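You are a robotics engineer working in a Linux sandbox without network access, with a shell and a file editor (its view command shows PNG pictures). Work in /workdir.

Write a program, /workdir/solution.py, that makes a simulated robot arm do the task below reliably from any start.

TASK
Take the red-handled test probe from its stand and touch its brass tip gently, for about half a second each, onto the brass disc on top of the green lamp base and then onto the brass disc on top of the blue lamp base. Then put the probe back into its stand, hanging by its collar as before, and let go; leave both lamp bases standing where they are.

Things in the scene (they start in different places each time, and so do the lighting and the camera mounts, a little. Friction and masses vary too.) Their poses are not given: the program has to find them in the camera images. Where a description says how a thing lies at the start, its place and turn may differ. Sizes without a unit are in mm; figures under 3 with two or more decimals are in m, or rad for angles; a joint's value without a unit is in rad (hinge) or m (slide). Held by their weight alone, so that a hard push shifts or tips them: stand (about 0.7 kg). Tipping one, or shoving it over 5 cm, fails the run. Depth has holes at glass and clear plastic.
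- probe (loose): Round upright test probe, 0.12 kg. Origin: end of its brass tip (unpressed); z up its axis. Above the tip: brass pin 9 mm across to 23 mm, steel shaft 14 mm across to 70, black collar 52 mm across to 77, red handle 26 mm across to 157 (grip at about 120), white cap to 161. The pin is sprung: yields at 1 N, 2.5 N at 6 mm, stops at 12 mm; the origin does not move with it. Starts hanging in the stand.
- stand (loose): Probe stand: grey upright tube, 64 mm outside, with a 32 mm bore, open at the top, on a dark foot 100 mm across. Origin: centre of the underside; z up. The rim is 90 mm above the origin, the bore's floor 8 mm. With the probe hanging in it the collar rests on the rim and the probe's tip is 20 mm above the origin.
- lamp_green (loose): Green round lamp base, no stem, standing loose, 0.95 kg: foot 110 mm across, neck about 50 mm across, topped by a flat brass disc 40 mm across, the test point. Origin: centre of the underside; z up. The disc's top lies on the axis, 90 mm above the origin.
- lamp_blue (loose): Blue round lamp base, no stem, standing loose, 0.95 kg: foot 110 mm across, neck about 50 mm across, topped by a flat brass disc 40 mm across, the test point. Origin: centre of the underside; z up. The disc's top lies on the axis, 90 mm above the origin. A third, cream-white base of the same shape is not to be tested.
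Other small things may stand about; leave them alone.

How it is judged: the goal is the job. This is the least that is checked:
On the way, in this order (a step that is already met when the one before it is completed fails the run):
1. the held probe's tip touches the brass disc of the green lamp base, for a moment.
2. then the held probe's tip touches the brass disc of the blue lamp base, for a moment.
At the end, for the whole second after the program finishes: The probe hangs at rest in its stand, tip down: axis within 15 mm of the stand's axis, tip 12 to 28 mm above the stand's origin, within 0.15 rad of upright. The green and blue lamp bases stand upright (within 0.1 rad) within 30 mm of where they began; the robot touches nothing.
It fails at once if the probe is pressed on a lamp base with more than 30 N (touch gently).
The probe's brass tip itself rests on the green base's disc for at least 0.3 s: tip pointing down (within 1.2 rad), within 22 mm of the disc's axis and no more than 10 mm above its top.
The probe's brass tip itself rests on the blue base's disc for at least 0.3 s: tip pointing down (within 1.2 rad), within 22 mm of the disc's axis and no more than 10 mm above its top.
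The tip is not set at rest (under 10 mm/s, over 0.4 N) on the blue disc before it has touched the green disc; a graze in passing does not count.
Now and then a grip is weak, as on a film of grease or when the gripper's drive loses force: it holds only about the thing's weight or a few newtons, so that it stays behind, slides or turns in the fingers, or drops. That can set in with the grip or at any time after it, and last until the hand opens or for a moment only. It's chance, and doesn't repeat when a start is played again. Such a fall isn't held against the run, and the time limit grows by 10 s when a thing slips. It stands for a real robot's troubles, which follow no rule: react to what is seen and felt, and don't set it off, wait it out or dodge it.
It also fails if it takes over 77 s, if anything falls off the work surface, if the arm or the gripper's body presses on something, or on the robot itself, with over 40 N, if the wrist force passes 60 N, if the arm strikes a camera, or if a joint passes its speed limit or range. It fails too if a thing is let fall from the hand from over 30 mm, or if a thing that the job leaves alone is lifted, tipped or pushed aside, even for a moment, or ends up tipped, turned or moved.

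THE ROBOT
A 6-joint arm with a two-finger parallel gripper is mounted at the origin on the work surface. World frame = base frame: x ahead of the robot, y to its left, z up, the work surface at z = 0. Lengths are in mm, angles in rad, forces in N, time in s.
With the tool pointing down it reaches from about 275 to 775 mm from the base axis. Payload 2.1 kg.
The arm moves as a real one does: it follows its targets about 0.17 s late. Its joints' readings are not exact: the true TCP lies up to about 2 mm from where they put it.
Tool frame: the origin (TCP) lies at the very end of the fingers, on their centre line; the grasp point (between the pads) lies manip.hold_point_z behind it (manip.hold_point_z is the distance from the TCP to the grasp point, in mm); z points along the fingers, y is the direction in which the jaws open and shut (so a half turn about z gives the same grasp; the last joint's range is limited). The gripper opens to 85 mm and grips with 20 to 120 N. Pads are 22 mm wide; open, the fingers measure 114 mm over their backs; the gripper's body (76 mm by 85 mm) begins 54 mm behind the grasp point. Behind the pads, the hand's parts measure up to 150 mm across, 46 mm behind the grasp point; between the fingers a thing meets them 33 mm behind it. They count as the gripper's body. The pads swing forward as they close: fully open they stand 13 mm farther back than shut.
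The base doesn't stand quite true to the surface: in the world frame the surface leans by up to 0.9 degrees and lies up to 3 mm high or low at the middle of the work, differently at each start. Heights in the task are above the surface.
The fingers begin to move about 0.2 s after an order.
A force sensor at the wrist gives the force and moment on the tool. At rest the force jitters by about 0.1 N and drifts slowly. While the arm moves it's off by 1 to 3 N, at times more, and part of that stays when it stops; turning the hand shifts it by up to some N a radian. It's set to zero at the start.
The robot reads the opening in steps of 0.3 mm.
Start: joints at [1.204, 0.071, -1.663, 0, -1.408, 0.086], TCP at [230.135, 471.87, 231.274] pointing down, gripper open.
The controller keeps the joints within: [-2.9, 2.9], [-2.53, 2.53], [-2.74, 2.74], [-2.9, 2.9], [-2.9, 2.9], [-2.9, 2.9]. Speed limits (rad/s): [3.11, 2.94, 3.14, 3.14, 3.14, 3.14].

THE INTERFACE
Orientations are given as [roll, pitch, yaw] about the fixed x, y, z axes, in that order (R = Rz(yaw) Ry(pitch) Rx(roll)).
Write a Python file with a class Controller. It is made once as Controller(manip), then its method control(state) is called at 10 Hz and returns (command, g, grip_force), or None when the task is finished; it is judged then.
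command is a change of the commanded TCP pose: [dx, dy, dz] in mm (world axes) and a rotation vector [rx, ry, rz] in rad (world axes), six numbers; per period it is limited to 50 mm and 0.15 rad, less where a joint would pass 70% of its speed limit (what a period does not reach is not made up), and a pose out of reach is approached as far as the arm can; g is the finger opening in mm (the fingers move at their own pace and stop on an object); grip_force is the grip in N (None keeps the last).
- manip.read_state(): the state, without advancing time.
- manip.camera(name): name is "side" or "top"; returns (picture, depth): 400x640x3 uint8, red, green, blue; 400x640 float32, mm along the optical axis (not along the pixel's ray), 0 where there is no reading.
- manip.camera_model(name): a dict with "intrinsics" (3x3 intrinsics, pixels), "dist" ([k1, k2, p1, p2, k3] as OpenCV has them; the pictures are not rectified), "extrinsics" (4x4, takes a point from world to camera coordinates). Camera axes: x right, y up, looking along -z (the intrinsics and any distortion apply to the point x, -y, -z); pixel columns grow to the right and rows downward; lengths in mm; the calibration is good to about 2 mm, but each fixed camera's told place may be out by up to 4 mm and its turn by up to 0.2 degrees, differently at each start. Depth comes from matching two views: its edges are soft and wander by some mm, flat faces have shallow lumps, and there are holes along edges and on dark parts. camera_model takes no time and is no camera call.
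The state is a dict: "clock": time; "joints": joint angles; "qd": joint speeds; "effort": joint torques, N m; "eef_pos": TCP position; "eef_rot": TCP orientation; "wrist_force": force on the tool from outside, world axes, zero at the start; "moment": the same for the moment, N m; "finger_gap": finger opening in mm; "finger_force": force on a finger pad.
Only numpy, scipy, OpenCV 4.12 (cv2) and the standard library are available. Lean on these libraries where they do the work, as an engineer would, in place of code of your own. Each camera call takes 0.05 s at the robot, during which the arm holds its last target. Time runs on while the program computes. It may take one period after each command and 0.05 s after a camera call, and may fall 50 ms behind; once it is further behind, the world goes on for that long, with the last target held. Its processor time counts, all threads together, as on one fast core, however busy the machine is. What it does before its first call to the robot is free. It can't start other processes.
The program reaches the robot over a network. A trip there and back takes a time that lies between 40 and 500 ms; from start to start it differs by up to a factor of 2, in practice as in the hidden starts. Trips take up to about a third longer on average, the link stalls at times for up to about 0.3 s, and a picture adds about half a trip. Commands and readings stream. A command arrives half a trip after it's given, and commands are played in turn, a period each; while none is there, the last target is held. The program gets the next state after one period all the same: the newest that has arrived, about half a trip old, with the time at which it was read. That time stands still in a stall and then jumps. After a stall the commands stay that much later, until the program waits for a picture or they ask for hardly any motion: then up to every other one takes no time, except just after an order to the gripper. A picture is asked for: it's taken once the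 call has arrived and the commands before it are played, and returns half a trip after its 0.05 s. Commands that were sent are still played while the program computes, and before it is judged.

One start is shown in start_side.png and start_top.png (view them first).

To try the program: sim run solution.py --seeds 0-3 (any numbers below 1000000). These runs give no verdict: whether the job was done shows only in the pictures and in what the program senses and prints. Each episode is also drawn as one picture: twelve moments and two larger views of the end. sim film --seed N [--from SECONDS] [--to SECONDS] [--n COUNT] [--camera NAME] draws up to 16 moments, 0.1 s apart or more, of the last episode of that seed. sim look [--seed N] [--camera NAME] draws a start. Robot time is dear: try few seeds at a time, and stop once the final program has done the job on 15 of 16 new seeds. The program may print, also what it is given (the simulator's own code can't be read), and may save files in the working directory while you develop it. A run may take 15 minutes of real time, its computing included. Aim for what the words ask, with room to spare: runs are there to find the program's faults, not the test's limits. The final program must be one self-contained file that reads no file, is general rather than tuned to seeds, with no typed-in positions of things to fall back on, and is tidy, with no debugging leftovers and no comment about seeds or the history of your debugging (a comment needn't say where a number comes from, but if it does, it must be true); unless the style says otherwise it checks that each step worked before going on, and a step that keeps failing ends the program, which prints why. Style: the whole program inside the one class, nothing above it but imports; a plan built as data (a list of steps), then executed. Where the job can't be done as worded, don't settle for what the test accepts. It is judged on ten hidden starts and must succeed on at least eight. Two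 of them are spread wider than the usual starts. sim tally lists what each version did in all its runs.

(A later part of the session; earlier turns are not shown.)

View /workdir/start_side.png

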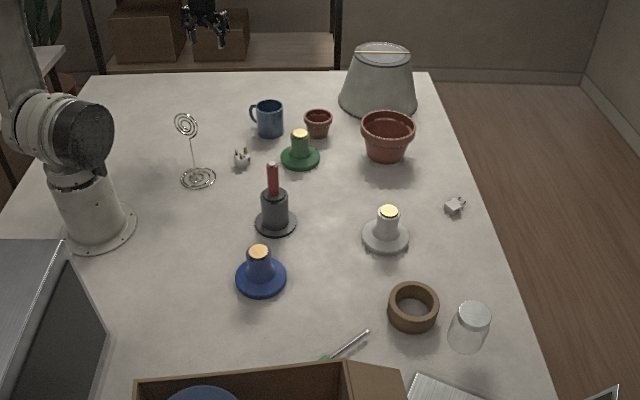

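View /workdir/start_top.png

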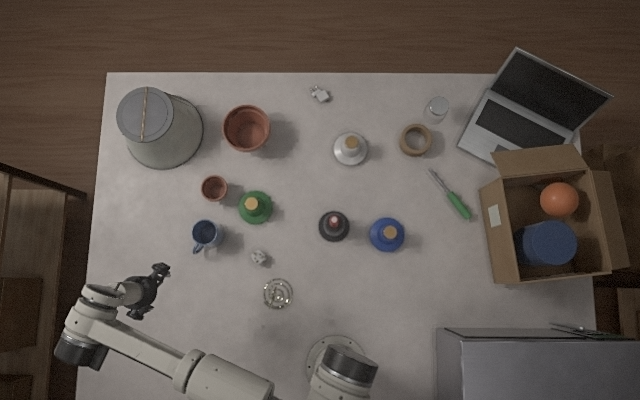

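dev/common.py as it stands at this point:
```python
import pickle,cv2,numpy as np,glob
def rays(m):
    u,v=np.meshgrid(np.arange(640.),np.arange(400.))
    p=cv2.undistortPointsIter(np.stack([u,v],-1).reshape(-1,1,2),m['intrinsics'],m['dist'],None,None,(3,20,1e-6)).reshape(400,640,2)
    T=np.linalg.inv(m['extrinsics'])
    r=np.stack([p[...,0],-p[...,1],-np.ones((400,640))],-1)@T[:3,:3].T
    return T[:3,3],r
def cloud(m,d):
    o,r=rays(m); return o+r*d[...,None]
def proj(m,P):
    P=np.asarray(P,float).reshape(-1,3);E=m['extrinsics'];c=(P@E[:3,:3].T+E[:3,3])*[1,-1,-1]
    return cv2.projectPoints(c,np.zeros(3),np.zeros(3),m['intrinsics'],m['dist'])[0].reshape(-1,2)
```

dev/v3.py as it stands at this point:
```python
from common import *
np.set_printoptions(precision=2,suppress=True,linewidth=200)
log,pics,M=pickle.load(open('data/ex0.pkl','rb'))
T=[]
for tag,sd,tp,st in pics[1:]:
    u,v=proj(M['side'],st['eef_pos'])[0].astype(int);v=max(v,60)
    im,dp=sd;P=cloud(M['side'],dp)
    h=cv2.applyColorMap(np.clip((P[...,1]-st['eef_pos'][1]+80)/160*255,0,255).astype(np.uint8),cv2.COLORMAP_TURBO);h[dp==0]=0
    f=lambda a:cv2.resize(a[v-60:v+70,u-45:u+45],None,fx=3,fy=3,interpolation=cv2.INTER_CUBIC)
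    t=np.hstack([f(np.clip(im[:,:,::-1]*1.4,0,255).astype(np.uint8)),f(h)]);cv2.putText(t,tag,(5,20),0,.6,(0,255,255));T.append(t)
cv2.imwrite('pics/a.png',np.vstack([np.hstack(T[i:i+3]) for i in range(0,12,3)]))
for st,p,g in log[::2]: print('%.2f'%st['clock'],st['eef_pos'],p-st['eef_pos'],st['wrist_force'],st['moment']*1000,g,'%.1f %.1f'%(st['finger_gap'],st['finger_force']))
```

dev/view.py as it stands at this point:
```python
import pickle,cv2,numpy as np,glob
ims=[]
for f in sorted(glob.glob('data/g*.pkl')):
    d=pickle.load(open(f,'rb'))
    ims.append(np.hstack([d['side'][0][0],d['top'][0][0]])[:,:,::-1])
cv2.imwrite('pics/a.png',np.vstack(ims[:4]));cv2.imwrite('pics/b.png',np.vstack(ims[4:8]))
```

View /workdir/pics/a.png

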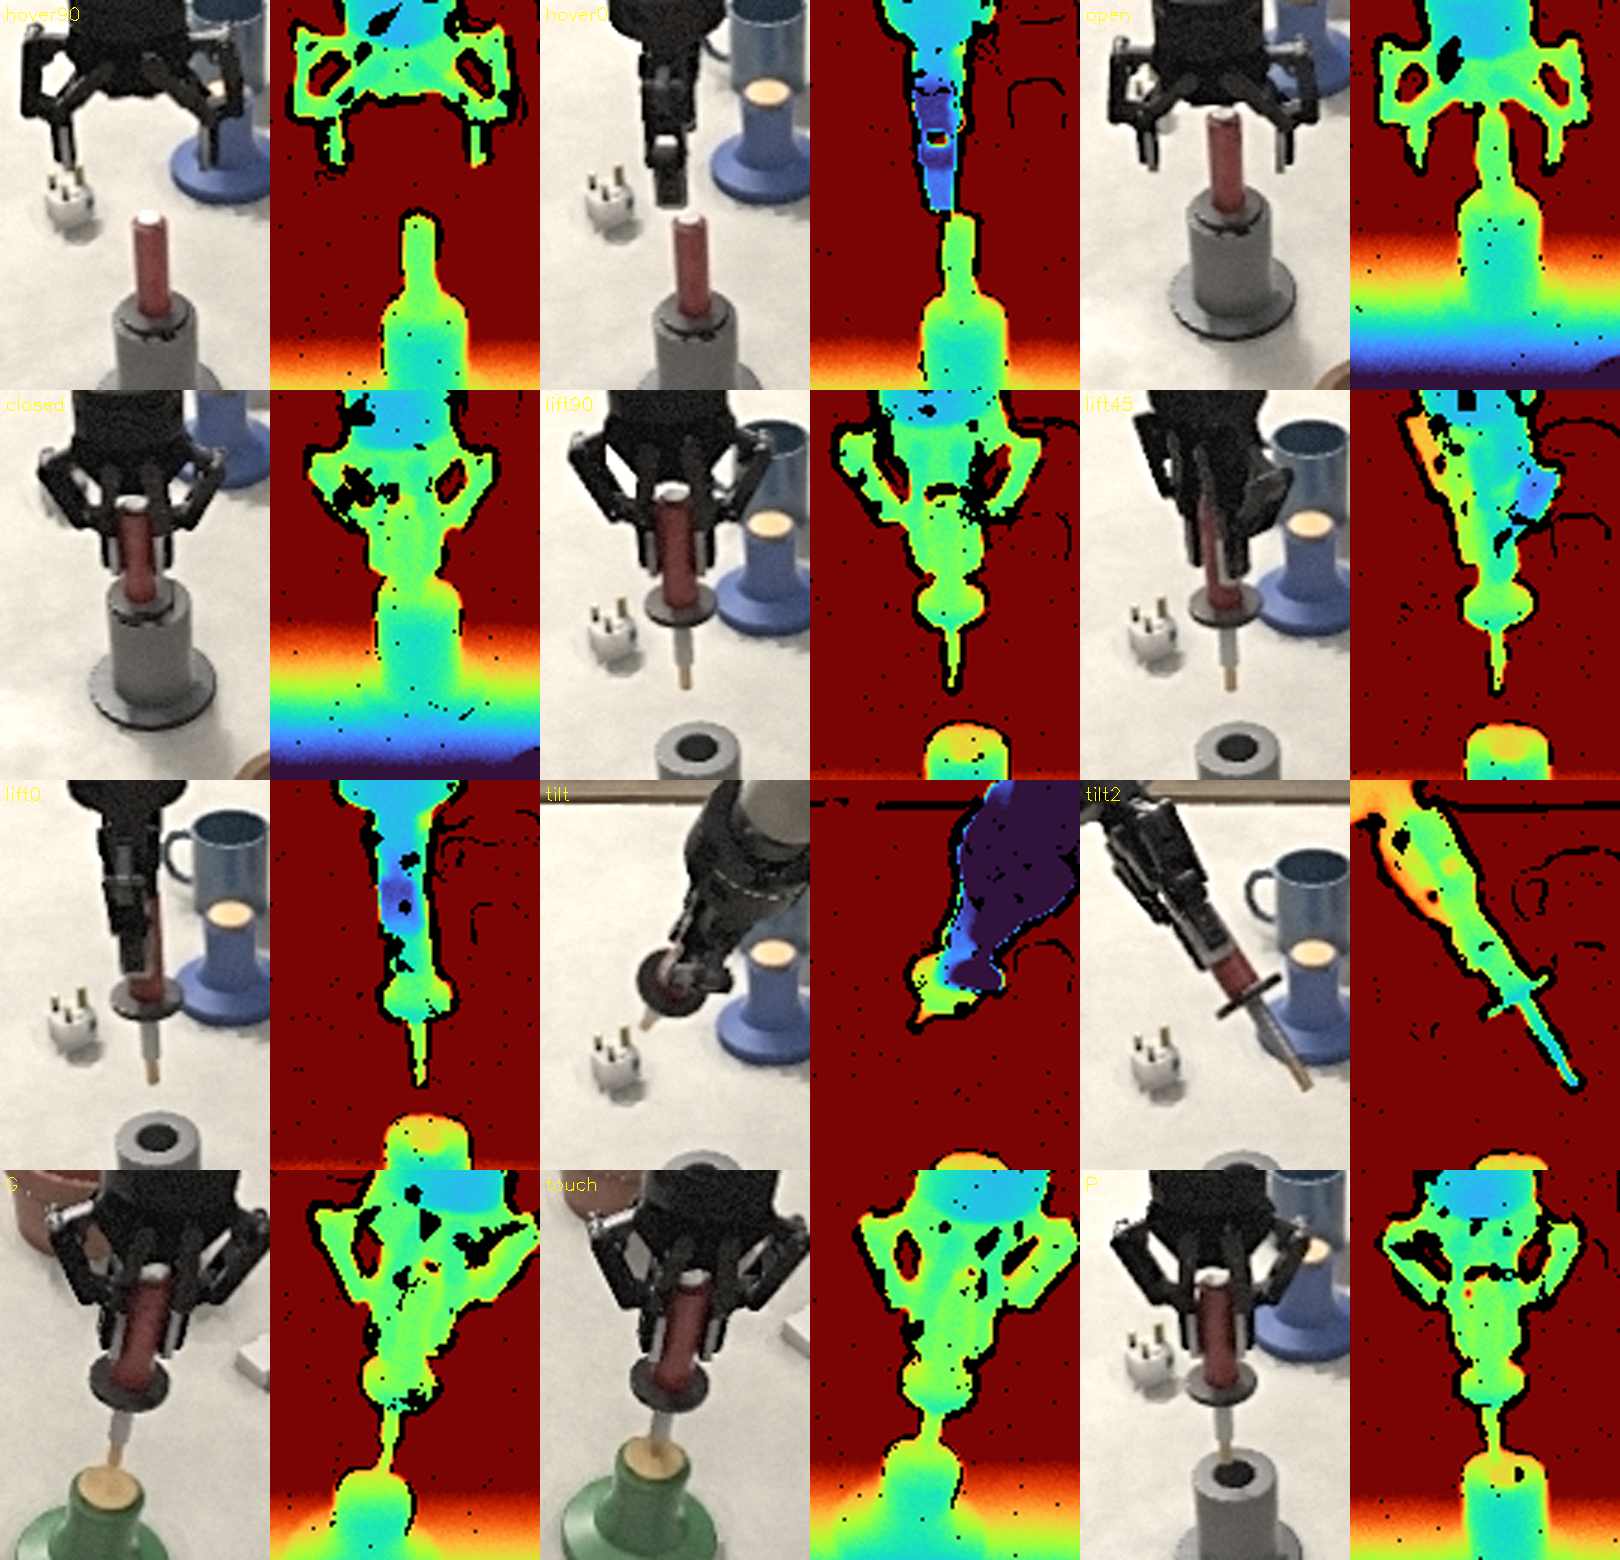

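```bash
cd /workdir; cat > dev/fk.py <<'E'
from common import *
from scipy.spatial.transform import Rotation as Ro
from scipy.optimize import least_squares
import itertools
np.set_printoptions(precision=3,suppress=True,linewidth=200)
log,pics,M=pickle.load(open('data/ex0.pkl','rb'))
q=np.array([l[0]['joints'] for l in log]);p=np.array([l[0]['eef_pos'] for l in log]);R=Ro.from_euler('xyz',[l[0]['eef_rot'] for l in log])
print(q.min(0),q.max(0))
best=[]
for s in itertools.product([1,-1],repeat=5):
    F=Ro.from_euler('ZY',np.c_[q[:,0],s[0]*q[:,1]+s[1]*q[:,2]])*Ro.from_euler('ZYZ',q[:,3:]*s[2:])
    D=F.inv()*R; best.append(((D*D.mean().inv()).magnitude().max(),s,D.mean().as_rotvec()))
best.sort(key=lambda b:b[0]);print(best[:2]);s=best[0][1]
a=s[0]*q[:,1];b=a+s[1]*q[:,2]
def f(x):
    r=x[0]+x[2]*np.sin(a)+x[3]*np.sin(b)+x[4]*np.cos(b)+x[6]*np.cos(a);z=x[1]+x[2]*np.cos(a)+x[3]*np.cos(b)-x[4]*np.sin(b)-x[6]*np.sin(a)
    return (np.c_[r*np.cos(q[:,0]),r*np.sin(q[:,0]),z]+x[5]*R.apply([0,0,1])-p).ravel()
r=least_squares(f,np.ones(7)*100);print(r.x,abs(r.fun).max())
# clouds in tool frame
T=[]
for tag,sd,tp,st in pics:
    if tag not in('start','hover90','hover0','open','lift90','lift0','G','P'):continue
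    im,dp=sd;P=cloud(M['side'],dp);Q=(P-st['eef_pos']).reshape(-1,3);c=im.reshape(-1,3)
    k=(abs(Q[:,0])<90)&(abs(Q[:,1])<90)&(abs(Q[:,2]-30)<160)
    I=np.full((640,760,3),255,np.uint8)
    for g in range(-80,81,20):
        for o in(190,570):cv2.line(I,(o+2*g,0),(o+2*g,640),(200,200,200) if g else (0,200,0))
    for g in range(-120,181,20):cv2.line(I,(0,380-2*g),(760,380-2*g),(200,200,200) if g else (0,200,0))
    for x,cc in zip(Q[k],c[k]):
        for o,j in((190,0),(570,1)):cv2.circle(I,(int(o+2*x[j]),int(380-2*x[2])),1,[int(v) for v in cc[::-1]],-1)
    cv2.putText(I,tag,(5,20),0,.6,(0,0,255));T.append(I)
cv2.imwrite('pics/a.png',np.vstack([np.hstack(T[i:i+2]) for i in (1,3,5)]))
E
python3 dev/fk.py
```

View /workdir/pics/a.png

View /workdir/pics/film_9_0.png

```text
[-0.203 -0.728 -2.437 -0.794 -1.921 -1.737] [ 1.204  0.66  -0.921  0.419 -1.194  0.324]
[(np.float64(1.0590234218184e-15), (1, -1, 1, -1, 1), array([0.   , 0.   , 3.142])), (np.float64(0.5027142034325637), (-1, 1, -1, -1, -1), array([-2.892, -0.006,  0.147]))]
[-22.119 317.471 343.918 517.378   3.566 342.296  11.515] 48.49191086511938
```

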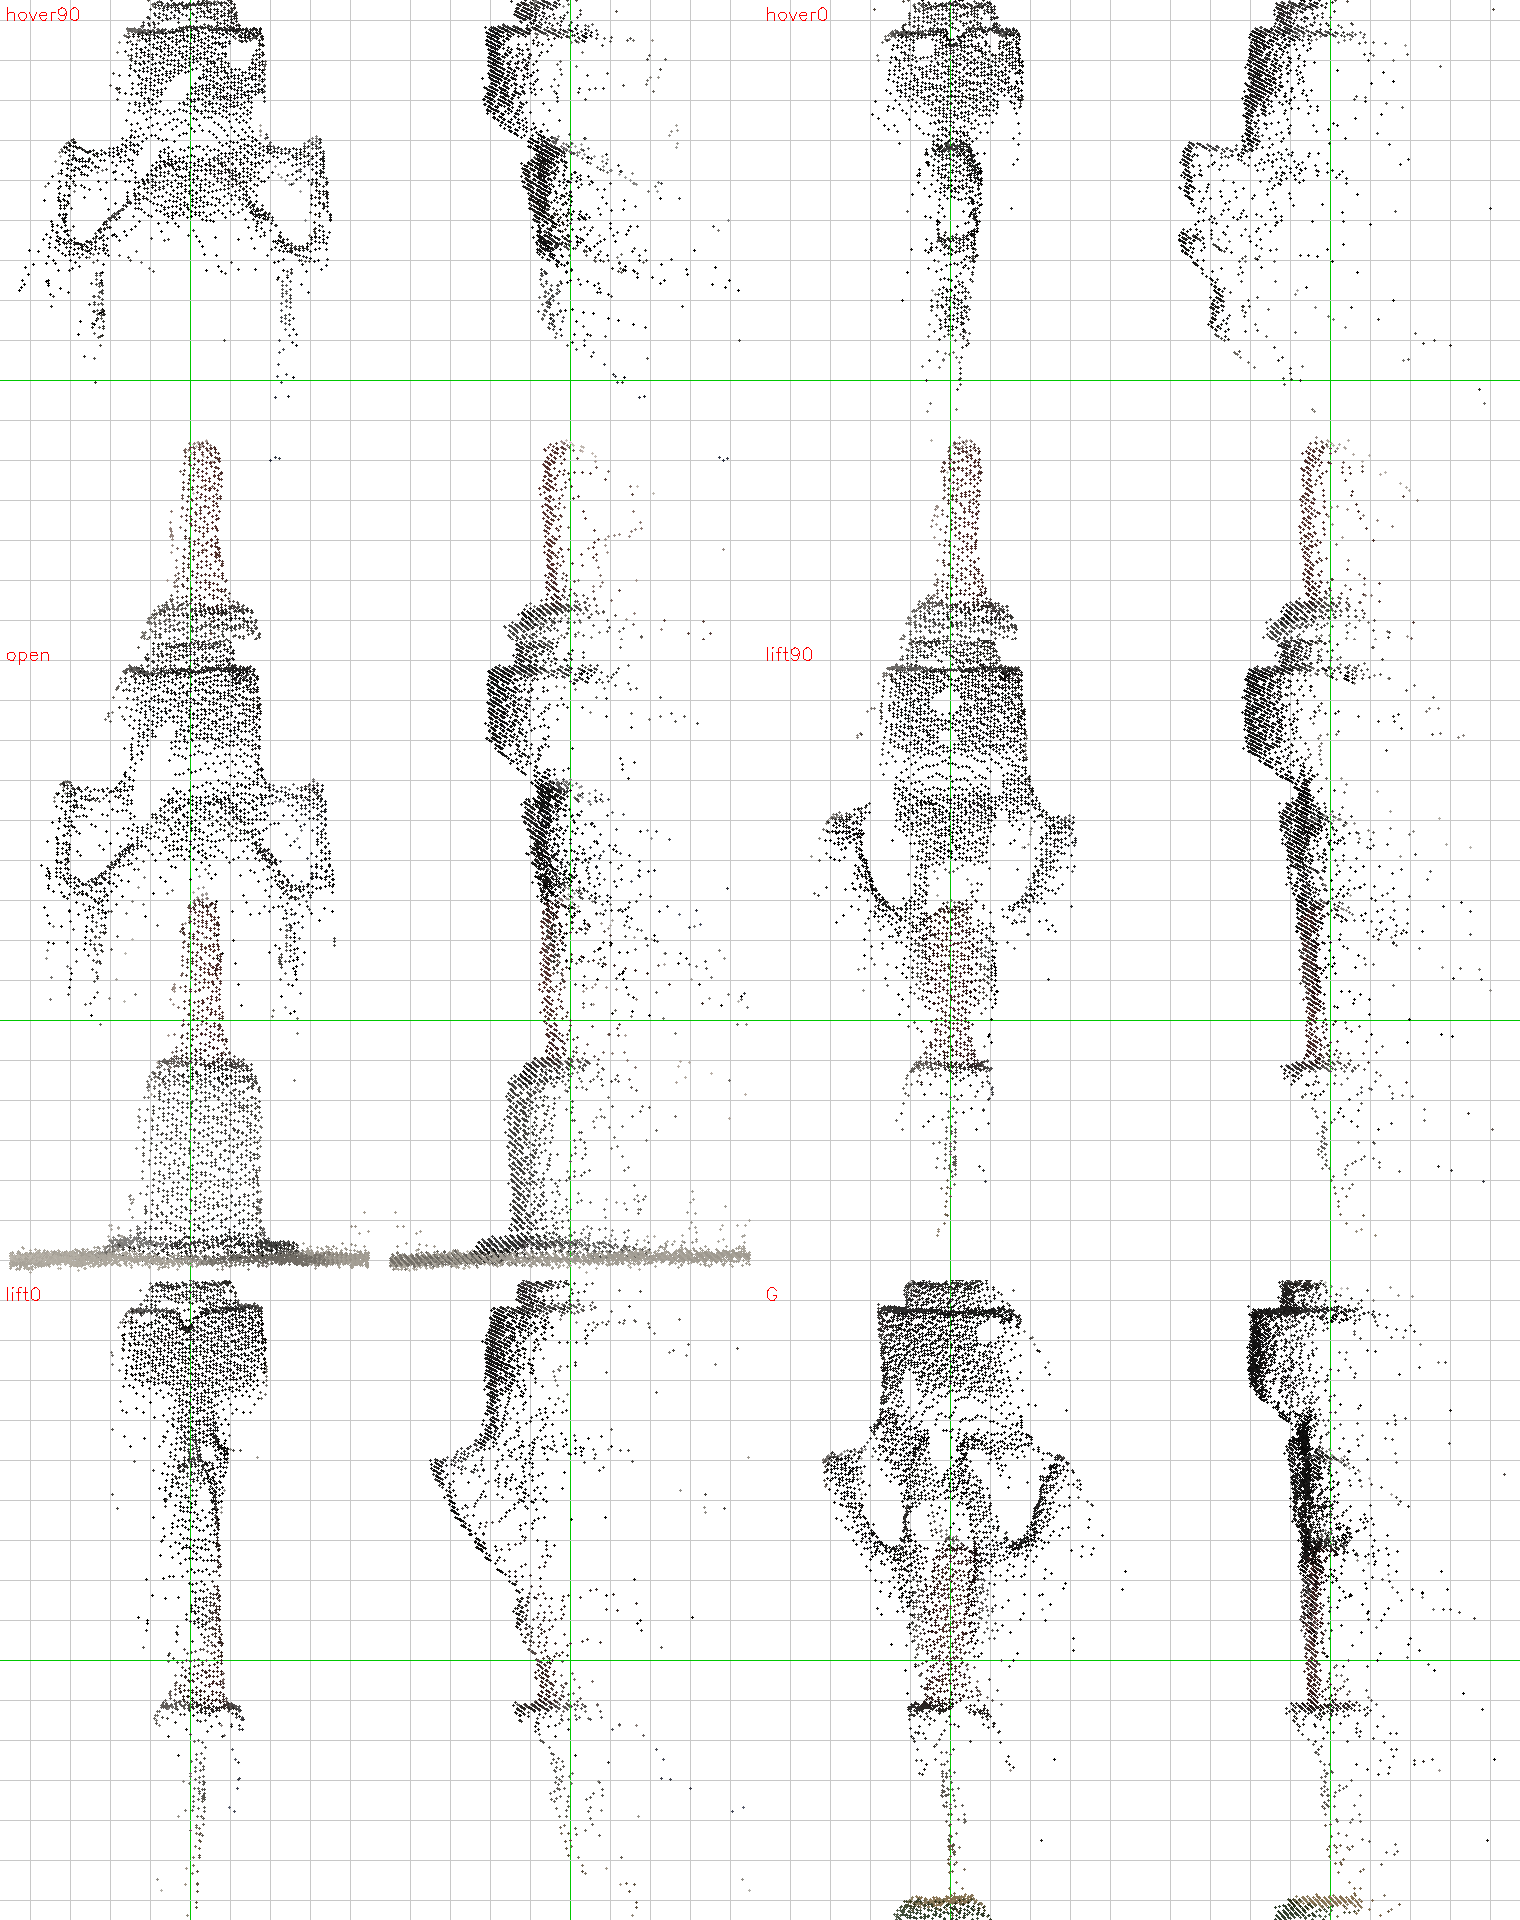

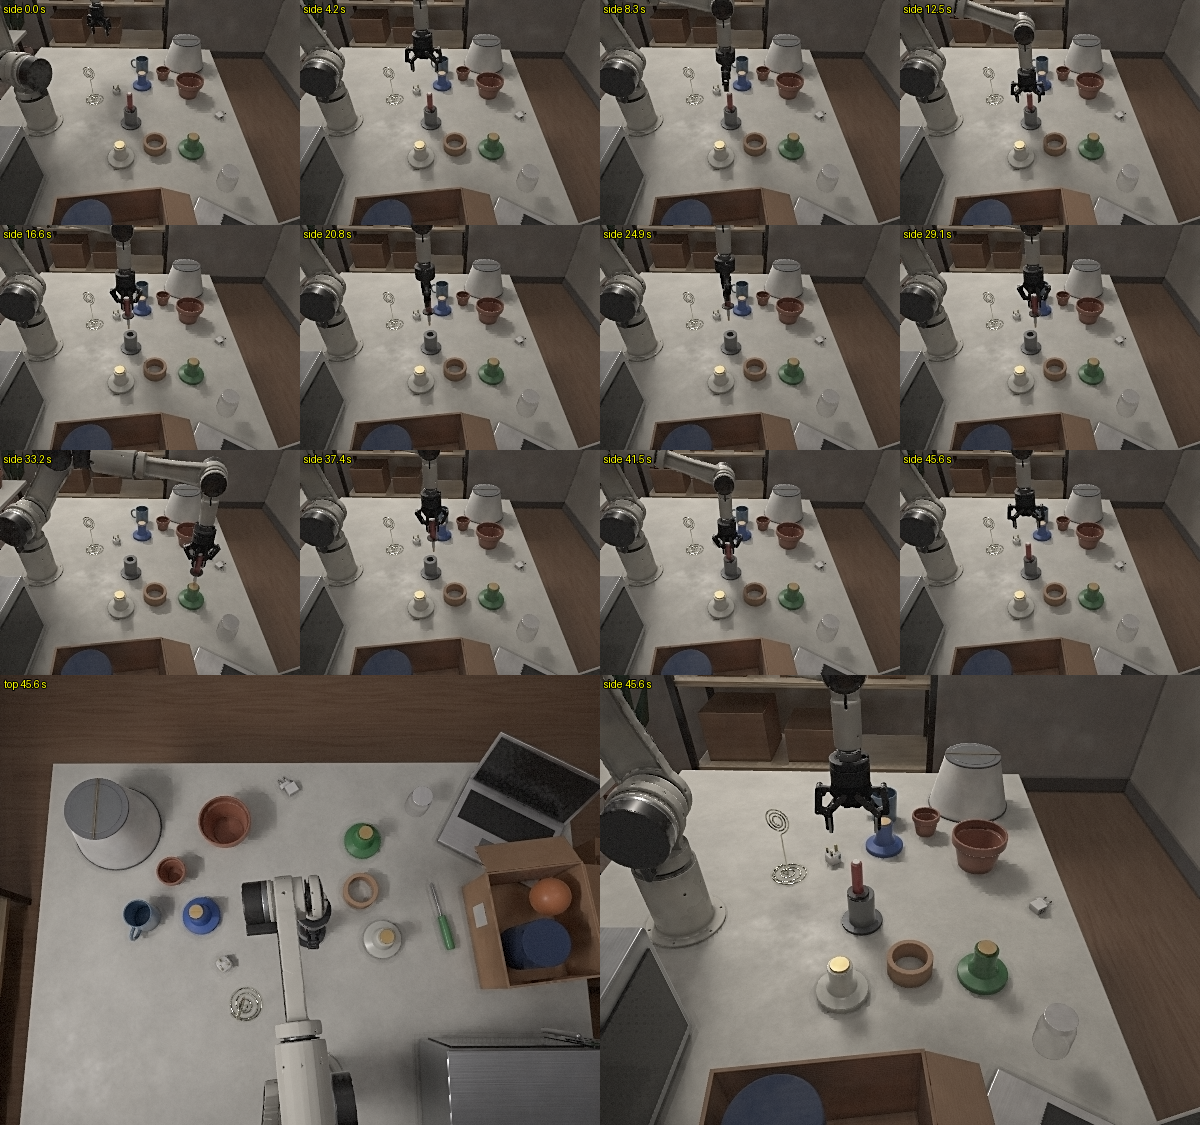

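```bash
cd /workdir; cat > dev/fk2.py <<'E'
from common import *
from scipy.spatial.transform import Rotation as Ro
from scipy.optimize import least_squares
np.set_printoptions(precision=2,suppress=True,linewidth=200)
log,pics,M=pickle.load(open('data/ex0.pkl','rb'))
q=np.array([l[0]['joints'] for l in log]);p=np.array([l[0]['eef_pos'] for l in log])
R1=Ro.from_euler('Z',q[:,0]);R2=R1*Ro.from_euler('Y',q[:,1]);R3=R2*Ro.from_euler('Y',-q[:,2]);R4=R3*Ro.from_euler('Z',q[:,3]);R5=R4*Ro.from_euler('Y',-q[:,4])
cols=[np.tile([0,0,1.],(len(q),1)),R1.apply([1,0,0]),R1.apply([0,1,0]),R2.apply([1,0,0]),R2.apply([0,0,1]),R3.apply([1,0,0]),R3.apply([0,0,1]),R4.apply([1,0,0]),R4.apply([0,1,0]),R5.apply([1,0,0]),R5.apply([0,0,1])]
A=np.stack([c.ravel() for c in cols],1);x=np.linalg.lstsq(A,p.ravel(),rcond=None)[0];print(x,abs(A@x-p.ravel()).max())
for tag,sd,tp,st in pics:
    im,dp=sd;P=cloud(M['side'],dp);R=Ro.from_euler('xyz',st['eef_rot'])
    g=cv2.morphologyEx(dp,cv2.MORPH_GRADIENT,np.ones((3,3),np.uint8))
    ok=(g<25)&(dp>0)&(im.max(2)<70)
    Q=R.inv().apply(P[ok]-st['eef_pos']);r=np.hypot(Q[:,0],Q[:,1])
    k=(r<55)&(Q[:,2]<-140)&(Q[:,2]>-166)
    if k.sum()<20: print(tag,'none');continue
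    a=least_squares(lambda x:np.hypot(*(Q[k,:2]-x[:2]).T)-x[2],[0,0,38],loss='soft_l1')
    b=least_squares(lambda x:np.hypot(*(Q[k,:2]-x[:2]).T)-37.5,[0,0],loss='soft_l1')
    Q=R.inv().apply(P[(g<40)&(dp>0)]-st['eef_pos']);r=np.hypot(*(Q[:,:2]-b.x).T)
    t=(r>27)&(r<34)&(Q[:,2]<-165)&(Q[:,2]>-185)
    print(tag,k.sum(),R.apply([*a.x[:2],0]),a.x[2].round(1),R.apply([*b.x,0]),b.fun.std().round(2),t.sum(),np.median(Q[t,2]))
E
python3 dev/fk2.py
```

```text
[291.03  -0.     8.68   0.   346.41  -0.   505.31   0.   -54.02  -0.   323.25] 1.9326762412674725e-12
start 27 [ 0.28 -7.    0.01] 34.8 [ 0.38 -3.99  0.  ] 1.96 0 nan
hover90 295 [ 1.91 -2.6  -0.  ] 36.8 [ 1.86 -1.79 -0.  ] 1.3 76 -174.81571968520217
hover0 362 [ 2.2  -2.87  0.  ] 36.1 [ 2.05 -1.32  0.  ] 1.41 88 -173.55853775960486
open 313 [ 2.61 -3.65 -0.  ] 35.0 [ 2.35 -0.82 -0.  ] 1.39 86 -174.85938366475528
closed 247 [ 2.55 -3.88 -0.  ] 35.1 [ 1.98 -1.33 -0.  ] 1.37 78 -174.4559636229252
lift90 344 [ 0.89 -0.   -0.  ] 40.2 [ 1.19 -3.19 -0.  ] 1.29 108 -175.3210464980981
lift45 274 [0.57 1.29 0.  ] 40.3 [ 1.25 -1.89 -0.  ] 1.38 102 -175.20072657691088
lift0 479 [1.03 3.32 0.  ] 43.5 [ 1.75 -3.31  0.  ] 2.77 115 -174.81447390974643
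tilt 255 [-1.18 -3.29 -1.37] 34.0 [ 0.43  0.09 -0.15] 1.68 179 -175.50161230812265
tilt2 315 [ 0.84 -5.5   4.13] 33.9 [ 0.27 -2.28  1.65] 1.56 26 -173.44675307732172
G 468 [ 1.67 -1.69 -0.  ] 37.2 [ 1.79 -1.34 -0.  ] 1.18 156 -174.64439159303976
touch 477 [1.93 0.62 0.  ] 38.8 [ 1.46 -0.86 -0.  ] 1.07 103 -173.71627192404483
P 380 [ 3.21 -7.18 -0.01] 33.1 [ 2.13 -2.29 -0.  ] 1.62 96 -174.85920792756025
end 420 [ 1.54 -0.79 -0.  ] 38.9 [ 1.72 -2.44 -0.  ] 1.3 104 -175.01868055742366
numpy/_core/fromnumeric.py:3860: RuntimeWarning: Mean of empty slice.
  return _methods._mean(a, axis=axis, dtype=dtype,
numpy/_core/_methods.py:144: RuntimeWarning: invalid value encountered in scalar divide
  ret = ret.dtype.type(ret / rcount)
```

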